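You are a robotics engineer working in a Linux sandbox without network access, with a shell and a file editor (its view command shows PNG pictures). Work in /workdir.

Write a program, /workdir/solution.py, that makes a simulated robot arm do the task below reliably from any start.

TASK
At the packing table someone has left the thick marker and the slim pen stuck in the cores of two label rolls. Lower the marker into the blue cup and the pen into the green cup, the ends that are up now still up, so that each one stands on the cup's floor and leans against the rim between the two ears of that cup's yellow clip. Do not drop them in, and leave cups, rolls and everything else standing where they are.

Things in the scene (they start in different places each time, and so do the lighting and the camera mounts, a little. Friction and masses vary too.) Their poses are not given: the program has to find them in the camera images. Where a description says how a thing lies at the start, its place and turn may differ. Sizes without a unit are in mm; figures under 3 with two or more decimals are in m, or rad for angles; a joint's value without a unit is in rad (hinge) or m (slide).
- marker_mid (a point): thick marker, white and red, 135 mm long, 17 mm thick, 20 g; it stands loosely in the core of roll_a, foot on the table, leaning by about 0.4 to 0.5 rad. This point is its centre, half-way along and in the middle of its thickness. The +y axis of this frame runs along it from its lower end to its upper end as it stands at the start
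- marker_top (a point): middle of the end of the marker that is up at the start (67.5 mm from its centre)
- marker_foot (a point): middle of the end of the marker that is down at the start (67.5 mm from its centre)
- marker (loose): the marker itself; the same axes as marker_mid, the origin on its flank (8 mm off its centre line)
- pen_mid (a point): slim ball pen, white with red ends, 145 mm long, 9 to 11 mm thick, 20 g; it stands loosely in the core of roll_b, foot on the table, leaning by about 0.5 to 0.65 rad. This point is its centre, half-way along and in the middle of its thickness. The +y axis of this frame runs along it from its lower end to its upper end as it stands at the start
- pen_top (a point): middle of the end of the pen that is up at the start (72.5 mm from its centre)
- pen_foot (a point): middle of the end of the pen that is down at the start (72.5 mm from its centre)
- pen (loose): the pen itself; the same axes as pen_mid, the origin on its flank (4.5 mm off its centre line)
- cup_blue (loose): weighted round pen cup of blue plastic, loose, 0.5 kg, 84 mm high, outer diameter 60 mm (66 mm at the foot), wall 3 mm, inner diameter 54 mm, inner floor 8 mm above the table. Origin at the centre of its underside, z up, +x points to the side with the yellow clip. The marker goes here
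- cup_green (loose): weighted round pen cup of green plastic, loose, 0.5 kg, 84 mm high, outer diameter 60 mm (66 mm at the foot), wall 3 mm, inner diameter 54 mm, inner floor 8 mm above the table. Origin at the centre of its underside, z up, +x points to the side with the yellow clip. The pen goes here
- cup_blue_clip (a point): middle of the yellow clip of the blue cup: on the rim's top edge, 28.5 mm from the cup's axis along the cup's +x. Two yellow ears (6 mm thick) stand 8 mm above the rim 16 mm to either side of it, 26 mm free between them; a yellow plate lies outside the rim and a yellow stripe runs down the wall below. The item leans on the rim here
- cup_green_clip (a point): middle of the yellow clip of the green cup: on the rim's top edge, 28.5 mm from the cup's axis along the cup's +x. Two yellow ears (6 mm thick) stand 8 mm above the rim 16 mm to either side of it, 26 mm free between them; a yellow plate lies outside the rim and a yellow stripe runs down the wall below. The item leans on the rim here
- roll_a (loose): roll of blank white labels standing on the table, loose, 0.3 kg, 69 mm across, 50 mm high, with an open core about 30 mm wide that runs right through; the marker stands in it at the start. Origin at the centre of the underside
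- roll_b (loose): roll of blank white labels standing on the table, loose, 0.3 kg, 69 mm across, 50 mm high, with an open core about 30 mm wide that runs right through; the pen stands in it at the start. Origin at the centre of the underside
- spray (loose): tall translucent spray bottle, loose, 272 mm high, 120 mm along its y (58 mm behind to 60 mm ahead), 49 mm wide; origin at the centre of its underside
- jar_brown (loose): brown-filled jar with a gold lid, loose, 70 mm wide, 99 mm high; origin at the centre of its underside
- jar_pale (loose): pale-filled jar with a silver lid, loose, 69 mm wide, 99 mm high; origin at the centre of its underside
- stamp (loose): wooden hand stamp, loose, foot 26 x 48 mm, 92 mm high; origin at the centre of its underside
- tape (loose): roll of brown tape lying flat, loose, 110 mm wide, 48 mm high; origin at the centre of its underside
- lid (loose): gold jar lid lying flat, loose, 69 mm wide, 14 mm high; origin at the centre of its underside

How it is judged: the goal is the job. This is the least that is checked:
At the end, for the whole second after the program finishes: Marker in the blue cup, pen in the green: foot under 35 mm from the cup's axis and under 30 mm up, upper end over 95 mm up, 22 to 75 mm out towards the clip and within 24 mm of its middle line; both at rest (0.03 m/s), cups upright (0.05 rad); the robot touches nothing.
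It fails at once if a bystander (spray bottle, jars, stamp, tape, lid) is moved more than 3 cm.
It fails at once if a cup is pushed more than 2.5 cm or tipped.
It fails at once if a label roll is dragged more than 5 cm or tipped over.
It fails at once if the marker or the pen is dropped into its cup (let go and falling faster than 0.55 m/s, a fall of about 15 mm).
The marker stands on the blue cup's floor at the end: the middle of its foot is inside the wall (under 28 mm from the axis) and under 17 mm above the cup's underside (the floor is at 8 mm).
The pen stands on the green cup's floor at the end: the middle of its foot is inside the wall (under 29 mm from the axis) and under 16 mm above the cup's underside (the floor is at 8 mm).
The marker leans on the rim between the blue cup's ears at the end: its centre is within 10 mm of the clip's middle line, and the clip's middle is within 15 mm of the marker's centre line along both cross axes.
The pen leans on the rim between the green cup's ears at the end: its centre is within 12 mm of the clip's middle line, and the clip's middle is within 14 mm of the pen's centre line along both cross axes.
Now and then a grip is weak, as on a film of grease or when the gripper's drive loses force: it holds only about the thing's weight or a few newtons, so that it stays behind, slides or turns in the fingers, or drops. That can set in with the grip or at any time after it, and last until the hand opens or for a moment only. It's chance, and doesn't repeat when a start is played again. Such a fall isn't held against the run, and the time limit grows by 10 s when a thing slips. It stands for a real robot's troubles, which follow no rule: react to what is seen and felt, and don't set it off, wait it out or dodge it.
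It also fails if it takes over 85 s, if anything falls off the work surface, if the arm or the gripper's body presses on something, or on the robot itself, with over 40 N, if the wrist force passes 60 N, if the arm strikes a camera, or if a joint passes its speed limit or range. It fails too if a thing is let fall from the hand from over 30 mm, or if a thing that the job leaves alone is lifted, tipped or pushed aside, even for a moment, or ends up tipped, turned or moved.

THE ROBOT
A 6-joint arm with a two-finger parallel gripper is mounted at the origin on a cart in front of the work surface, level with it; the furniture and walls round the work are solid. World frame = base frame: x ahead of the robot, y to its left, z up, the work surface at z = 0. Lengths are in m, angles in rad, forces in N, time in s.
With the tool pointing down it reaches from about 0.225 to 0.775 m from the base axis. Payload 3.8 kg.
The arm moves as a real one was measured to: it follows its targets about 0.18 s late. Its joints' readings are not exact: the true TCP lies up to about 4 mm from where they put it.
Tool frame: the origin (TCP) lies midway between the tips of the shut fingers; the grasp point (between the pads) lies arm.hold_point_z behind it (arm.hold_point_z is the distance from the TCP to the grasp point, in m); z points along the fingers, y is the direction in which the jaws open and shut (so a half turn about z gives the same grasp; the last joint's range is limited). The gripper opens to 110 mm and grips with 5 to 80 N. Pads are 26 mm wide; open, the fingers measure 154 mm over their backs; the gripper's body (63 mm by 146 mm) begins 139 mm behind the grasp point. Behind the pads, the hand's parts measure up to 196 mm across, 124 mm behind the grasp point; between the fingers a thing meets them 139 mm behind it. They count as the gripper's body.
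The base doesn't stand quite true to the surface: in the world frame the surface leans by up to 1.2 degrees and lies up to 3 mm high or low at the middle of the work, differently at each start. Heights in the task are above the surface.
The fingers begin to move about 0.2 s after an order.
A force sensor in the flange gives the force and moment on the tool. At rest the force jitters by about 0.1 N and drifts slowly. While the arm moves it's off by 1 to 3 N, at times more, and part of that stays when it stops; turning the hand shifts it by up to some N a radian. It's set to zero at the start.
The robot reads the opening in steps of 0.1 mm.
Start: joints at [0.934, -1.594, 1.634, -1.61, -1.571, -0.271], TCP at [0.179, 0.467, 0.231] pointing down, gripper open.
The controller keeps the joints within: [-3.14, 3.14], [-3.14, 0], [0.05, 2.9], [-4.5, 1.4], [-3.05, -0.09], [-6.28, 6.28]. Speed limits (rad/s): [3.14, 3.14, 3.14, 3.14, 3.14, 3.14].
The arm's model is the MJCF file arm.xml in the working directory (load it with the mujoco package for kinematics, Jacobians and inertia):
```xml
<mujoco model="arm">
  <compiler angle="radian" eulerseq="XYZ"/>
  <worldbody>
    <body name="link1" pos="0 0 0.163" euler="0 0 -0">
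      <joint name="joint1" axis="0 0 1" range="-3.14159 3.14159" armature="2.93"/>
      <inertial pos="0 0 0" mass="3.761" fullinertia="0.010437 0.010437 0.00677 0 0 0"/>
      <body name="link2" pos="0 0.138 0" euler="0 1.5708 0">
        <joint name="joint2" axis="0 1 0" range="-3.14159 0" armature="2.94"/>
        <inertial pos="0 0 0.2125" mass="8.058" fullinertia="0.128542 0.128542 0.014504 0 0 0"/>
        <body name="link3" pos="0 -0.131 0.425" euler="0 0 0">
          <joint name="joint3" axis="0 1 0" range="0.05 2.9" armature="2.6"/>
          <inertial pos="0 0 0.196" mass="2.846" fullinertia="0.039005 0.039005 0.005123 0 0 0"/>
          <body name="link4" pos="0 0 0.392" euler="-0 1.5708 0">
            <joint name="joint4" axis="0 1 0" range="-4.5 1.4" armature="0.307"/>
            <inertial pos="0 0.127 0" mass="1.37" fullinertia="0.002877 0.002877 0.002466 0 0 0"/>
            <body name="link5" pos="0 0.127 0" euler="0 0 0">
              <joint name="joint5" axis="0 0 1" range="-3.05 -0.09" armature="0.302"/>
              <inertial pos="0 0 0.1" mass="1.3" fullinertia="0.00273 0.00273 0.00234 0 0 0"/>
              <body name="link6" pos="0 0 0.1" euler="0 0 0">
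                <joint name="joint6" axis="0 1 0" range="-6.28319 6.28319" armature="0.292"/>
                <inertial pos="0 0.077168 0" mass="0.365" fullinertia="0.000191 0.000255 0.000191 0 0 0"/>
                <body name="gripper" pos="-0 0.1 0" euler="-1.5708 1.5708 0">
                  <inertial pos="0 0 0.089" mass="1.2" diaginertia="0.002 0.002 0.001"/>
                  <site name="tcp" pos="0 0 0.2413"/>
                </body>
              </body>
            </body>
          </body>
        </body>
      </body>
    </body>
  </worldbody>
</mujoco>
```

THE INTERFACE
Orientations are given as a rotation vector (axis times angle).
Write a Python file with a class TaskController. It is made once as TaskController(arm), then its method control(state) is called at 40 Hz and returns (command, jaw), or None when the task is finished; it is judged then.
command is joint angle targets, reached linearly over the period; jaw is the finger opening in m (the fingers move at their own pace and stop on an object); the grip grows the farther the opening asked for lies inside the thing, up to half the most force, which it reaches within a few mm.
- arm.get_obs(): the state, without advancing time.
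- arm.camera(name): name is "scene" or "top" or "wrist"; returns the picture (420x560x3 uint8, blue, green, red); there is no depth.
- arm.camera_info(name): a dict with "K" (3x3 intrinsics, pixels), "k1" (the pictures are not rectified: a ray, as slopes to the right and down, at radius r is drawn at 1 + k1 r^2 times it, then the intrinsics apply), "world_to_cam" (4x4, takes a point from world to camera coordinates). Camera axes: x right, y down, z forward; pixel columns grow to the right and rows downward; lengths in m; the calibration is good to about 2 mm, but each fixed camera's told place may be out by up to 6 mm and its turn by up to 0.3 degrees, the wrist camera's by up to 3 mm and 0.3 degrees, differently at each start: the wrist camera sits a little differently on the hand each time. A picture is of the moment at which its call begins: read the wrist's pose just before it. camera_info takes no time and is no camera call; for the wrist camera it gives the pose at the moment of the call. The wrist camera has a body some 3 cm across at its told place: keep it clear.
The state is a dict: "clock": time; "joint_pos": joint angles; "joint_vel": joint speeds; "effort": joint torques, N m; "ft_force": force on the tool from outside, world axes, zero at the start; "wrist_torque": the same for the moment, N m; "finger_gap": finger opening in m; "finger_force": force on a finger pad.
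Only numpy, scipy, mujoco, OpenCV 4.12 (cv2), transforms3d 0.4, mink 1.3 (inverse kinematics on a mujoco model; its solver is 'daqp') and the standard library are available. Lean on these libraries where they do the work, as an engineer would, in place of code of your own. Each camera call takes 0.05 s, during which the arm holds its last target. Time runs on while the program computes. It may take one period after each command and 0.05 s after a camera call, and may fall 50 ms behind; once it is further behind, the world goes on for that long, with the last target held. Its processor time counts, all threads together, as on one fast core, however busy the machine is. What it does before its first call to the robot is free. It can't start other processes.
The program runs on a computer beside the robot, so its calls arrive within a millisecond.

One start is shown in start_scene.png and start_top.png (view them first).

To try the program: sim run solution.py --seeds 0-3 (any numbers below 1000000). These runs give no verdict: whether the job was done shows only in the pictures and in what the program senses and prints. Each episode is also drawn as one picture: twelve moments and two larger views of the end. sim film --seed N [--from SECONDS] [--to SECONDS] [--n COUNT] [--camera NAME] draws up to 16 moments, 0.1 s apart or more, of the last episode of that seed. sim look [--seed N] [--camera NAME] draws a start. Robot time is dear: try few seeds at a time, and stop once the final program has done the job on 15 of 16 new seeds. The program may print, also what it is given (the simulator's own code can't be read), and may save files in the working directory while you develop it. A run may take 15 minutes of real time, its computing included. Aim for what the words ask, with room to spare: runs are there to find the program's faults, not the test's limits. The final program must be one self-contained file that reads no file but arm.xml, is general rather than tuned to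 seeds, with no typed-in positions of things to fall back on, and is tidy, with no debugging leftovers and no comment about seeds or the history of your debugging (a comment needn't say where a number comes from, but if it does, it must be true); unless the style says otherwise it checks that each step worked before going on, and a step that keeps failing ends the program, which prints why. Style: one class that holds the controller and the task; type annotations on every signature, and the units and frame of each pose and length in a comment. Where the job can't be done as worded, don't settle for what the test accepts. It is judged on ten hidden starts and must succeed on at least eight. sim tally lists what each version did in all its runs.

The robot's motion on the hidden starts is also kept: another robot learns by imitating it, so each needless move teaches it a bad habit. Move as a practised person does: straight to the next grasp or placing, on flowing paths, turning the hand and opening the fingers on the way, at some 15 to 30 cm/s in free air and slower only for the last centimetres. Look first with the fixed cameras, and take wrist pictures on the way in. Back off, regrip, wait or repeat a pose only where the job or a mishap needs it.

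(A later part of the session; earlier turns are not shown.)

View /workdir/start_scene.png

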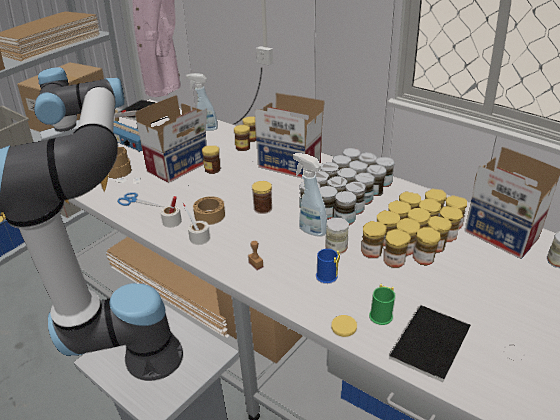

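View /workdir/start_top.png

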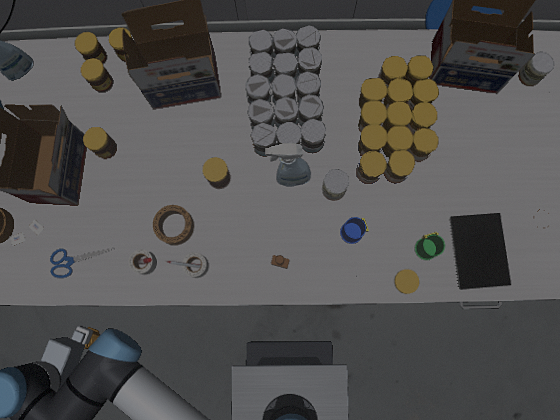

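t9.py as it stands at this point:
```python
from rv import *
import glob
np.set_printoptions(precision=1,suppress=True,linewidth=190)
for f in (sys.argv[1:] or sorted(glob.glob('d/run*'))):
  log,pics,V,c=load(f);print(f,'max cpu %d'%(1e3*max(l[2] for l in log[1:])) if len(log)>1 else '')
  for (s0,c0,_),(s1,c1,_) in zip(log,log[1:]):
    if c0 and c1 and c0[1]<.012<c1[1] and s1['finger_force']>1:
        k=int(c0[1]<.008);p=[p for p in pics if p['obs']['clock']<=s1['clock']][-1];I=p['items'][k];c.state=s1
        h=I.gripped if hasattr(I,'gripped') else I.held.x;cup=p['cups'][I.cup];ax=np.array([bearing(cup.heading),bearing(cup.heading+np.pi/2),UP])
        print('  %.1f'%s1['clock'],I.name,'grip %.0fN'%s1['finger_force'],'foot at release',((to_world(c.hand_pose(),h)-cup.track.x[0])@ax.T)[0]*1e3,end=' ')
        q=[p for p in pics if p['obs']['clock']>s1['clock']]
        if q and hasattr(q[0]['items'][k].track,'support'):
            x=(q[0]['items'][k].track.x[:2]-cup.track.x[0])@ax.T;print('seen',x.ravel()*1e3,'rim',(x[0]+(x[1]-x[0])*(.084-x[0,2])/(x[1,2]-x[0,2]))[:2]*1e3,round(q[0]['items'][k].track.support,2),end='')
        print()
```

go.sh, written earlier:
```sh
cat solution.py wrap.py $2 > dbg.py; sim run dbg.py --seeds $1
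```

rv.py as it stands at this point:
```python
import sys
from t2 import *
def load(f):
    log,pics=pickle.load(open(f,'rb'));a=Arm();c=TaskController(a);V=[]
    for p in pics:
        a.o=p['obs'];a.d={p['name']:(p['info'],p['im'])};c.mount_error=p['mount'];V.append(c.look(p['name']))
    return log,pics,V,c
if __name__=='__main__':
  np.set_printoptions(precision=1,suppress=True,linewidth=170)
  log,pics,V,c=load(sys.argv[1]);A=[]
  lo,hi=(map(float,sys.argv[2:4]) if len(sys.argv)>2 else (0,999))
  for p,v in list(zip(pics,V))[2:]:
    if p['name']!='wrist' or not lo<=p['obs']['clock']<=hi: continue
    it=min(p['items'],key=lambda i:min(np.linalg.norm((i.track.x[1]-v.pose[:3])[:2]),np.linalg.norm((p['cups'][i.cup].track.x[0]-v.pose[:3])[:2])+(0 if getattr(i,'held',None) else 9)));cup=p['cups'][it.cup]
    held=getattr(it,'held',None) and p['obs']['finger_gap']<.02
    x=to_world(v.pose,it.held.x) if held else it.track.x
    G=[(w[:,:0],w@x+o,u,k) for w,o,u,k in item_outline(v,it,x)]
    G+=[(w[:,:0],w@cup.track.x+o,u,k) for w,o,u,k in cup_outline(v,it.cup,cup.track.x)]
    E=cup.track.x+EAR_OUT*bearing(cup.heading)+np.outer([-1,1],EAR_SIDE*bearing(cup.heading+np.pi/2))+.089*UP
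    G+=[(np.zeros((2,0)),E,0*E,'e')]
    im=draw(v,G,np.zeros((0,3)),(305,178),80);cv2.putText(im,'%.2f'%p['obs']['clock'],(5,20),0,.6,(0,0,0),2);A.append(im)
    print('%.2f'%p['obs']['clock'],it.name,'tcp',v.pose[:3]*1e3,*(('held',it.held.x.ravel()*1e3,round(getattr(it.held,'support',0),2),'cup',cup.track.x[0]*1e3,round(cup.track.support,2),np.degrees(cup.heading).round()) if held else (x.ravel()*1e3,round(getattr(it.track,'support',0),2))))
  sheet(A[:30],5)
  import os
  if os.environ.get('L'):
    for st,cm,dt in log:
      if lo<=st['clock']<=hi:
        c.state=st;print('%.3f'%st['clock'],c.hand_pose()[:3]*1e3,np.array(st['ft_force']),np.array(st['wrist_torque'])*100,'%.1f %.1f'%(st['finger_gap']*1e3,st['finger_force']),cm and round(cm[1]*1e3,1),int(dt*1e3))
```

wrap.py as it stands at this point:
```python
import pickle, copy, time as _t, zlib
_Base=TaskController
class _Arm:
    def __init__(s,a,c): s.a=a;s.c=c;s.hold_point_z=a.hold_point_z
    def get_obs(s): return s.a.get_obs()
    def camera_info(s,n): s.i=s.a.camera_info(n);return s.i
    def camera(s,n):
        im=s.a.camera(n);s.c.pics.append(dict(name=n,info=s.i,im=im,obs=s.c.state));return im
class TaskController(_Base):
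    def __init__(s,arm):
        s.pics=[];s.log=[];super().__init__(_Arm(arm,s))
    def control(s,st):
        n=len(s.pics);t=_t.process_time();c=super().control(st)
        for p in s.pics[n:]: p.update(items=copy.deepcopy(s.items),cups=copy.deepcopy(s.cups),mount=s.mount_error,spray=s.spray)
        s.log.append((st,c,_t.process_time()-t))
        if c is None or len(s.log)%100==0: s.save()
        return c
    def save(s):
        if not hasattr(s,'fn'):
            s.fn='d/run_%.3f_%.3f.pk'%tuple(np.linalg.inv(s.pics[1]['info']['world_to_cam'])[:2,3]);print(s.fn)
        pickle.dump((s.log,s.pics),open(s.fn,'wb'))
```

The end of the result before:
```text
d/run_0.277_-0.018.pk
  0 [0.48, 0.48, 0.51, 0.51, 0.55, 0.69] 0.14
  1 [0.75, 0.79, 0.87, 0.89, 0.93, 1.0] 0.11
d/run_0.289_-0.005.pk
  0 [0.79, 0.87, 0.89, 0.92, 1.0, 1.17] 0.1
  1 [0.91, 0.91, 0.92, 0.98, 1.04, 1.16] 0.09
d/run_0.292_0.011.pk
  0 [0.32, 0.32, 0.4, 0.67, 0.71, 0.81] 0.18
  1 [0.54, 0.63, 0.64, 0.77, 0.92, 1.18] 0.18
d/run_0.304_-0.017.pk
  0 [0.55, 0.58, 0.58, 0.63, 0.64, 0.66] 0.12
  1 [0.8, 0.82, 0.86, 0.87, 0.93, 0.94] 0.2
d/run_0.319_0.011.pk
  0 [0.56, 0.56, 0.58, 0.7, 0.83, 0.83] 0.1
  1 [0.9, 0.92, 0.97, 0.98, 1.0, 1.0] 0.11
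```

```bash
cd /workdir; rm d/run*; cat > drop.py <<'E'
_W=TaskController
class TaskController(_W):
    WHEN=[1.3,None,1.3]
    def control(s,st):
        c=super().control(st)
        if not hasattr(s,'n'): s.n=-1;s.was=False;s.t0=None
        if s.carrying and not s.was:
            s.n+=1;w=s.WHEN[s.n] if s.n<len(s.WHEN) else None;s.t0=None if w is None else st['clock']+w
        s.was=s.carrying
        if c and s.t0 and s.t0<st['clock']<s.t0+.12: c=(c[0],.022)
        return c
    def search(s,v,it):
        r=super().search(v,it);print('  search %.1f'%s.state['clock'],v.camera,s.dbg[:2],(s.dbg[2]*1e3).round().ravel());return r
E
sh go.sh 0-1 drop.py; sim tally | tail -2
```

```text
seed 0: ran (32.64 s, 0.27 s of it while the program computed)
  peaks (forces smoothed over 0.04 s; joint_speed as a share of its limit): {'wrist_N': 3.54, 'joint_speed': 0.57}
  printed:
    d/run_0.301_0.002.pk
    5.4 s, pen: it slipped out of the hand
      search 6.5 wrist (1.56, None) [612. 177.   4. 468. 182.   4.]
    19.0 s, marker: it slipped out of the hand
      search 19.7 wrist (1.81, None) [ 636. -105.    8.  569. -222.    8.]
    25.8 s, marker: it has turned between the pads
    30.6 s, marker: it is not seen to lean in the clip
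      search 31.3 wrist (1.33, None) [ 653. -101.   35.  540. -171.    8.]
    Stopped: there is no free way for the hand
seed 1: ran (26.62 s, 0.24 s of it while the program computed)
  peaks (forces smoothed over 0.04 s; joint_speed as a share of its limit): {'wrist_N': 12.76, 'joint_speed': 0.58}
  printed:
    d/run_0.324_0.009.pk
    4.8 s, marker: it slipped out of the hand
      search 5.4 wrist (2.1, 'roll') [552. -90.   2. 513. -46. 124.]
    17.6 s, pen: it slipped out of the hand
      search 18.3 wrist (1.84, None) [ 579.   -5.    4.  554. -148.    4.]
    23.4 s, pen: the grip is empty or weak
      search 25.3 wrist (1.85, None) [ 582.   14.    4.  562. -129.    4.]
    Stopped: there is no free way for the hand
seed 0 drawn, picture: /workdir/pics/film_22_0.png
seed 1 drawn, picture: /workdir/pics/film_22_1.png
2 run
version 6, dbg.py: 2 runs, on seeds 0-1; peak wrist force 13 N, highest fall 104 mm, largest shift of a thing to be left alone 16 mm
The program as it stands hasn't run.
```

```bash
cd /workdir; python t9.py; L=1 python rv.py d/run_0.301_0.002.pk 18 40 > o.txt; grep tcp o.txt; cp pics/A.png pics/B.png;  L=1 python rv.py d/run_0.324_0.009.pk 17 40 > o2.txt; grep tcp o2.txt; grep -v tcp o2.txt | awk '$1>21 && $1<24 && NR%3==0'
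```

View /workdir/pics/B.png

View /workdir/pics/film_22_0.png

View /workdir/pics/film_22_1.png

```text
d/run_0.301_0.002.pk max cpu 213
  13.4 pen grip 7N foot at release [-21.7   0.    8.2] seen [-22.3  -0.2   8.9  46.3   0.  136.6] rim [18.1 -0.1] 0.74
  29.9 marker grip 21N foot at release [-66.3  -0.2  56.6] 
d/run_0.324_0.009.pk max cpu 214
  11.4 marker grip 17N foot at release [-18.4   0.    8.2] seen [-17.7  -0.2  10.9  40.7  -3.5 132.6] rim [17.4 -2.2] 0.84
  23.4 pen grip 3N foot at release [-265.3  219.7  -54.6] seen [-239.1  169.3    3.6 -299.4  301.2    4.6] rim [-5296.2 11226.6] 0.74
Traceback (most recent call last):
  File "/workdir/rv.py", line 14, in <module>
    it=min(p['items'],key=lambda i:min(np.linalg.norm((i.track.x[1]-v.pose[:3])[:2]),np.linalg.norm((p['cups'][i.cup].track.x[0]-v.pose[:3])[:2])+(0 if getattr(i,'held',None) else 9)));cup=p['cups'][it.cup]
  File "/workdir/rv.py", line 14, in <lambda>
    it=min(p['items'],key=lambda i:min(np.linalg.norm((i.track.x[1]-v.pose[:3])[:2]),np.linalg.norm((p['cups'][i.cup].track.x[0]-v.pose[:3])[:2])+(0 if getattr(i,'held',None) else 9)));cup=p['cups'][it.cup]
                                                                                                                                                        ~~~~~~~^^^^^^^^^^^^^^^
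ValueError: The truth value of an array with more than one element is ambiguous. Use a.any() or a.all()
Traceback (most recent call last):
  File "/workdir/rv.py", line 14, in <module>
    it=min(p['items'],key=lambda i:min(np.linalg.norm((i.track.x[1]-v.pose[:3])[:2]),np.linalg.norm((p['cups'][i.cup].track.x[0]-v.pose[:3])[:2])+(0 if getattr(i,'held',None) else 9)));cup=p['cups'][it.cup]
  File "/workdir/rv.py", line 14, in <lambda>
    it=min(p['items'],key=lambda i:min(np.linalg.norm((i.track.x[1]-v.pose[:3])[:2]),np.linalg.norm((p['cups'][i.cup].track.x[0]-v.pose[:3])[:2])+(0 if getattr(i,'held',None) else 9)));cup=p['cups'][it.cup]
                                                                                                                                                        ~~~~~~~^^^^^^^^^^^^^^^
ValueError: The truth value of an array with more than one element is ambiguous. Use a.any() or a.all()
```

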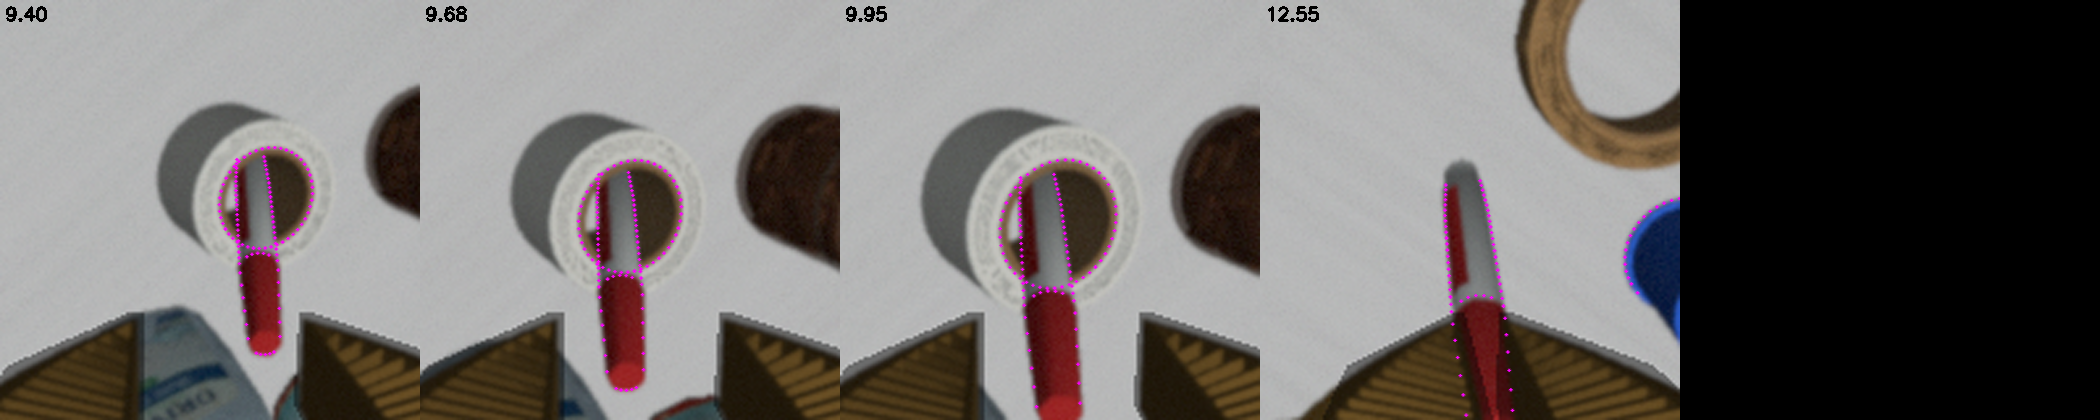

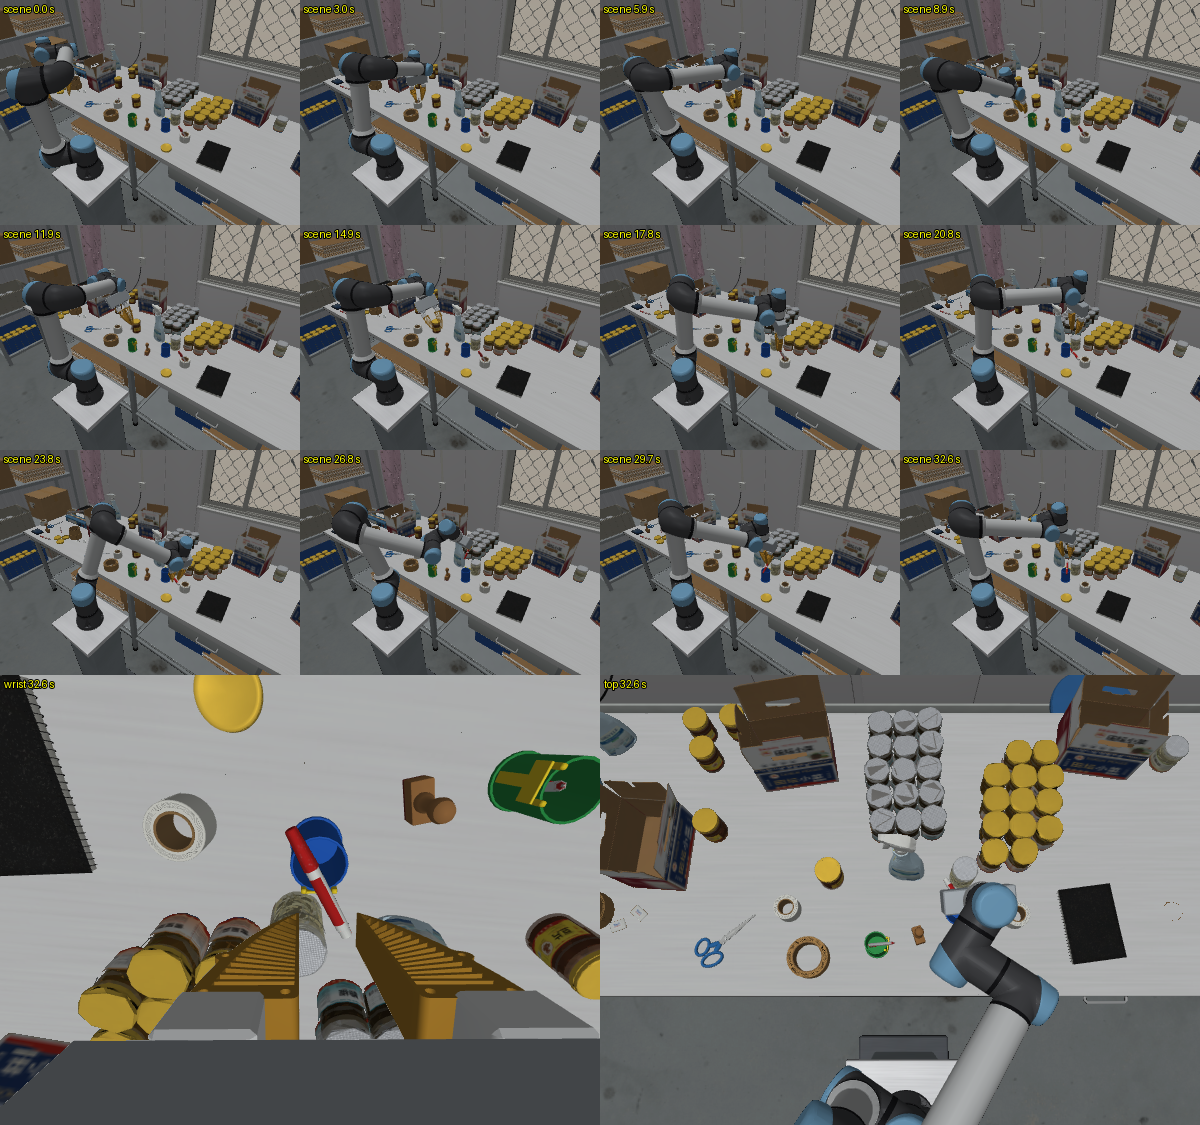

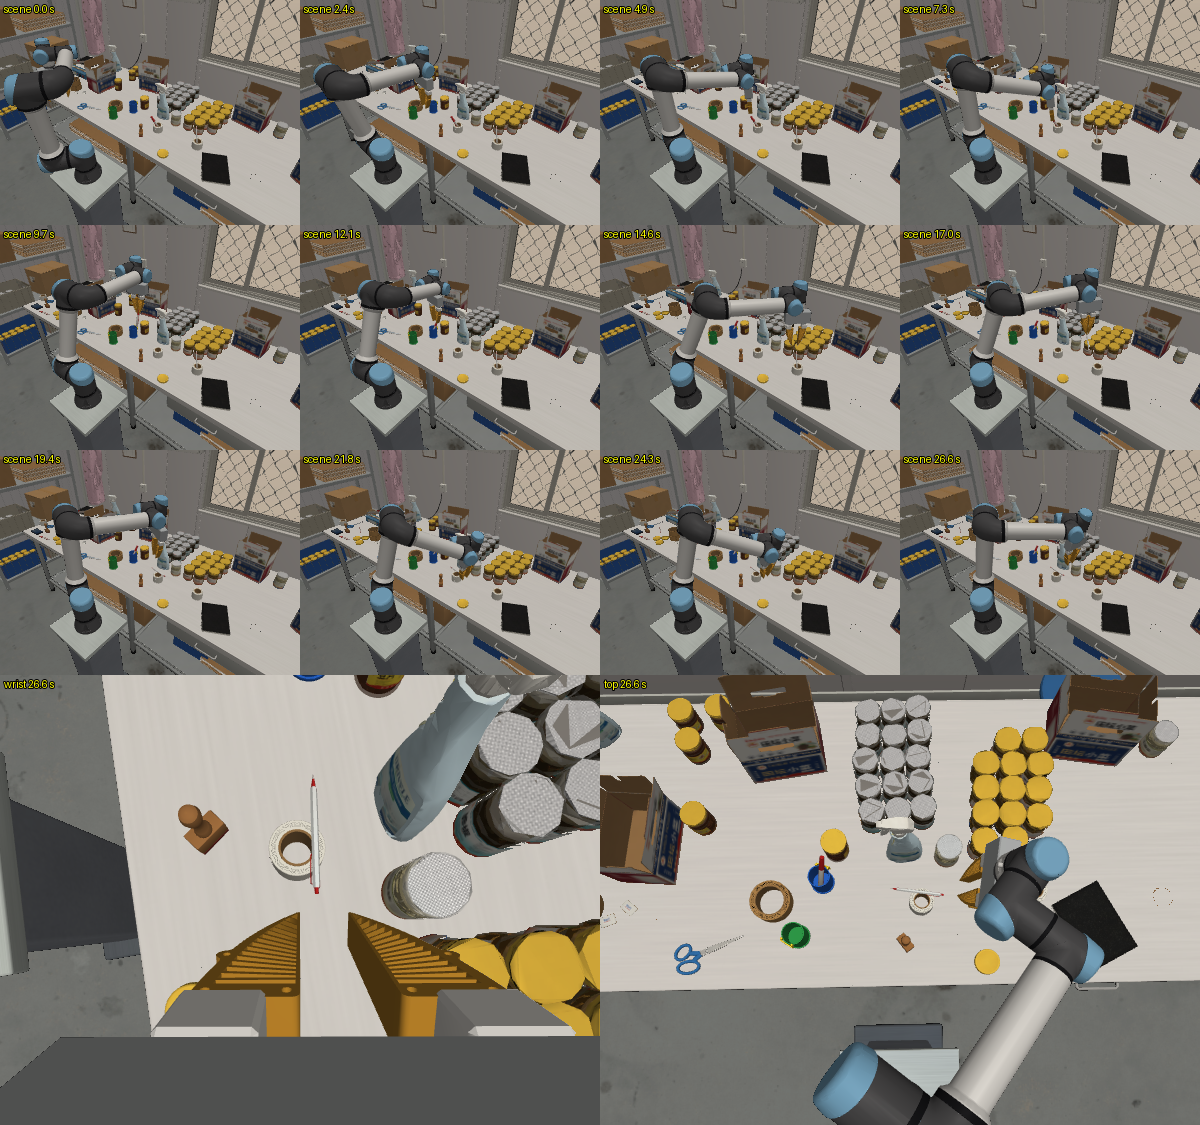

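```bash
cd /workdir; python - <<'E'
s=open('rv.py').read()
a=s.index("    it=min(");b=s.index("    G=[(w")
s=s[:a]+'''    it=p['items'][p['k']] if 'k' in p else p['items'][int(os.environ['K'])];cup=p['cups'][it.cup]
    held=p['obs']['finger_force']>1
    x=to_world(v.pose,it.held) if held else it.track.x
'''+s[b:]
s=s.replace("it.held.x.ravel","it.held.ravel").replace("import sys","import sys,os").replace("(305,178),80)","(305,int(os.environ.get('Y',178))),int(os.environ.get('S',80)))")
open('rv.py','w').write(s)
s=open('wrap.py').read()
s=s.replace("p.update(","p.update(k=s.k,").replace("    def save(s):","    k=0\n    def deliver(s,it):\n        s.k=int(it.name=='pen');return (yield from super().deliver(it))\n    def save(s):")
open('wrap.py','w').write(s)
E
export Y=140 S=130; K=0 L=1 python rv.py d/run_0.301_0.002.pk 19 40 > o.txt; grep tcp o.txt; cp pics/A.png pics/B.png;  K=1 L=1 python rv.py d/run_0.324_0.009.pk 17.5 40 > o2.txt; grep tcp o2.txt; grep -v tcp o2.txt | awk '$1>21 && $1<24 && NR%4==0'
```

View /workdir/pics/B.png

View /workdir/pics/A.png

```text
19.67 marker tcp [ 564.3 -171.7  225. ] [ 639.7  -98.6    8.3  572.1 -215.4    8.4] 0.7
21.57 marker tcp [ 558.6 -227.8  188.5] [ 638.2  -98.2    5.8  570.7 -215.1    5.7] 0.64
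21.87 marker tcp [ 558.  -236.9  177.3] [ 636.4  -99.2    6.8  568.8 -216.     6.7] 0.68
22.39 marker tcp [ 565.6 -222.5  106.4] [ 636.1  -99.     6.6  568.7 -215.9    6.3] 0.77
22.92 marker tcp [ 577.5 -200.7   25.3] [ 636.1  -98.8    6.3  568.7 -215.8    5.9] 0.73
25.69 marker tcp [ 588.8 -168.3  182.8] held [-107.9    0.    30.2   21.     0.    -9.8] 0 cup [ 547.8 -143.5   -1.3] 0.9 5.0
25.84 marker tcp [ 590.7 -162.   194.4] held [-72.8   0.   83.1  14.2   0.  -20.1] 0 cup [ 547.8 -143.5   -1.3] 0.9 5.0
26.39 marker tcp [ 594.9 -146.8  227.5] held [-72.8   0.   83.1  14.2   0.  -20.1] 0 cup [ 548.4 -141.9   -0.8] 0.78 5.0
26.74 marker tcp [ 587.4 -146.7  240.4] held [-72.8   0.   83.1  14.2   0.  -20.1] 0 cup [ 548.7 -141.7   -1.1] 0.82 5.0
27.04 marker tcp [ 549.9 -144.2  239. ] held [-72.8   0.   83.1  14.2   0.  -20.1] 0 cup [ 550.  -141.7   -1. ] 0.81 5.0
27.29 marker tcp [ 531.7 -143.8  212. ] held [-72.8   0.   83.1  14.2   0.  -20.1] 0 cup [ 550.5 -141.7   -0.9] 0.93 6.0
27.54 marker tcp [ 524.8 -144.4  172.1] held [-72.8   0.   83.1  14.2   0.  -20.1] 0 cup [ 550.7 -141.5   -0.7] 0.88 5.0
30.59 marker tcp [ 572.7 -139.8  140.8] [ 532.2 -143.2    9.8  588.3 -138.2  132.5] 0
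31.29 marker tcp [ 560.3 -140.8  185.8] [ 656.5  -96.    35.8  546.7 -170.6   11.2] 0.68
18.27 pen tcp [525.1 -16.6 223.8] [ 578.8   -5.2    4.2  553.7 -148.     4.3] 0.97
20.32 pen tcp [ 545.1 -144.6  187.8] [ 576.4   -2.1   10.4  551.3 -144.9   14.1] 0.9
20.62 pen tcp [ 548.4 -164.4  179.1] [ 579.2   -0.6   15.1  554.1 -143.3   20.9] 0.87
21.14 pen tcp [ 553.3 -146.7  123.6] [ 580.4   -1.    16.2  555.1 -143.7   21.3] 0.95
21.67 pen tcp [ 559.  -121.9   43.9] held [-55.    0.   91.2  13.2   0.  -36.7] 0 cup [453.2 280.   -0. ] 0.98 150.0
25.27 pen tcp [ 552.  -160.9  179.8] [ 575.6   13.8    3.6  561.9 -130.6    4.6] 0.74
21.042 [ 551.7 -152.   137.6] [ 0.5 -0.6 -0.1] [-68.9   8.8   1.4] 36.4 0.0 36.4 0
21.142 [ 553.3 -146.7  123.6] [ 0.8 -0.2 -1.3] [-65.9   7.6   1.8] 36.4 0.0 36.4 31
21.292 [ 555.1 -139.   100.4] [ 1.5  0.  -0.3] [-66.    8.6   1.5] 36.4 0.0 36.4 0
21.392 [ 556.1 -134.1   84.4] [ 0.3 -0.5 -0.7] [-66.9  10.5   1.4] 36.4 0.0 36.4 0
21.492 [ 557.4 -129.3   68.4] [ 0.6 -0.5 -1.6] [-68.1   9.2   1.4] 36.4 0.0 36.4 0
21.592 [ 558.4 -124.8   53.4] [ 0.6 -0.5 -1.1] [-69.    8.8   3.5] 36.4 0.0 36.4 0
21.742 [ 560.1 -120.2   37.2] [ 1.2 -3.7 -0.3] [-145.3   -6.1   -2.2] 36.4 0.8 36.4 0
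21.842 [ 559.7 -117.6   30.1] [ 0.6 -0.  -1. ] [-68.1  10.3   4.2] 36.4 0.0 36.4 1
21.942 [ 559.7 -117.    27.3] [ 0.7 -0.6 -1.2] [-68.3   9.7   2.2] 36.4 0.0 36.4 0
22.042 [ 559.7 -117.4   26.6] [ 1.1 -0.2 -1. ] [-68.9  10.2   3.6] 36.4 0.0 36.4 0
22.142 [ 559.7 -118.    26.3] [ 1.   0.1 -0.9] [-67.6  10.5   3. ] 36.4 0.0 36.4 0
22.242 [ 559.6 -118.4   25.4] [ 1.1 -0.2 -0.5] [-67.6  11.4   3.3] 36.4 0.0 36.4 0
22.342 [ 559.6 -118.5   24.2] [ 0.9 -0.1 -0.4] [-67.8  11.3   1.3] 36.4 0.0 36.4 0
22.442 [ 559.6 -118.5   22.9] [ 1.3 -0.2 -0.4] [-66.9  10.6   0.7] 36.4 0.0 36.4 0
22.542 [ 559.5 -118.5   21.5] [ 0.9  0.2 -0.3] [-67.4  10.6   3.1] 36.4 0.0 36.4 0
22.642 [ 559.5 -118.5   20.1] [ 0.5 -0.4 -0.3] [-67.3  10.9   1.5] 36.4 0.0 36.4 0
22.742 [ 559.5 -118.5   19. ] [ 1.  -0.6 -0.8] [-68.3   9.5   2.2] 36.4 0.0 36.4 0
22.842 [ 559.5 -118.5   18.5] [ 1.1  0.  -0.3] [-68.5   9.9   2.3] 36.4 0.0 36.4 1
22.942 [ 559.5 -118.5   18.4] [ 1.2  0.3 -0.6] [-67.4  10.3   3.7] 36.4 0.0 5.0 0
23.042 [ 559.5 -118.5   18.3] [ 0.9 -0.  -0.7] [-68.8  10.6   1.4] 36.4 0.0 5.0 0
23.142 [ 559.5 -118.5   18.6] [ 0.9  0.1 -0.4] [-68.7   8.7   1.4] 33.4 0.0 5.0 0
23.242 [ 559.6 -118.5   19. ] [ 1.  -0.3 -0.6] [-66.   11.9   4.7] 10.0 0.0 5.0 0
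23.342 [ 559.5 -118.5   19.2] [ 0.6 -0.2 -0.8] [-65.6  10.9   3.5] 5.6 2.3 5.0 0
23.442 [ 559.5 -118.5   19.2] [ 1.  -0.3 -1.1] [-66.8   9.5   2.8] 5.2 3.0 36.4 0
23.542 [ 559.5 -118.5   19.3] [ 0.9 -0.  -0.5] [-67.1   8.8   3.1] 5.1 3.0 36.4 0
23.642 [ 559.5 -118.5   19.3] [ 0.9 -0.2 -0.6] [-67.5   9.9   2. ] 5.1 3.0 36.4 0
23.742 [ 559.5 -118.5   19.3] [ 1.  -0.2 -0.9] [-67.4   9.1   1.1] 27.9 0.0 36.4 1
23.842 [ 559.5 -118.5   19.3] [ 0.9 -0.3 -0.9] [-68.3  10.2   3.4] 35.3 0.0 36.4 0
23.942 [ 559.5 -118.6   19.5] [ 1.7  0.1 -1.3] [-67.6  10.    3. ] 36.3 0.0 36.4 0
```

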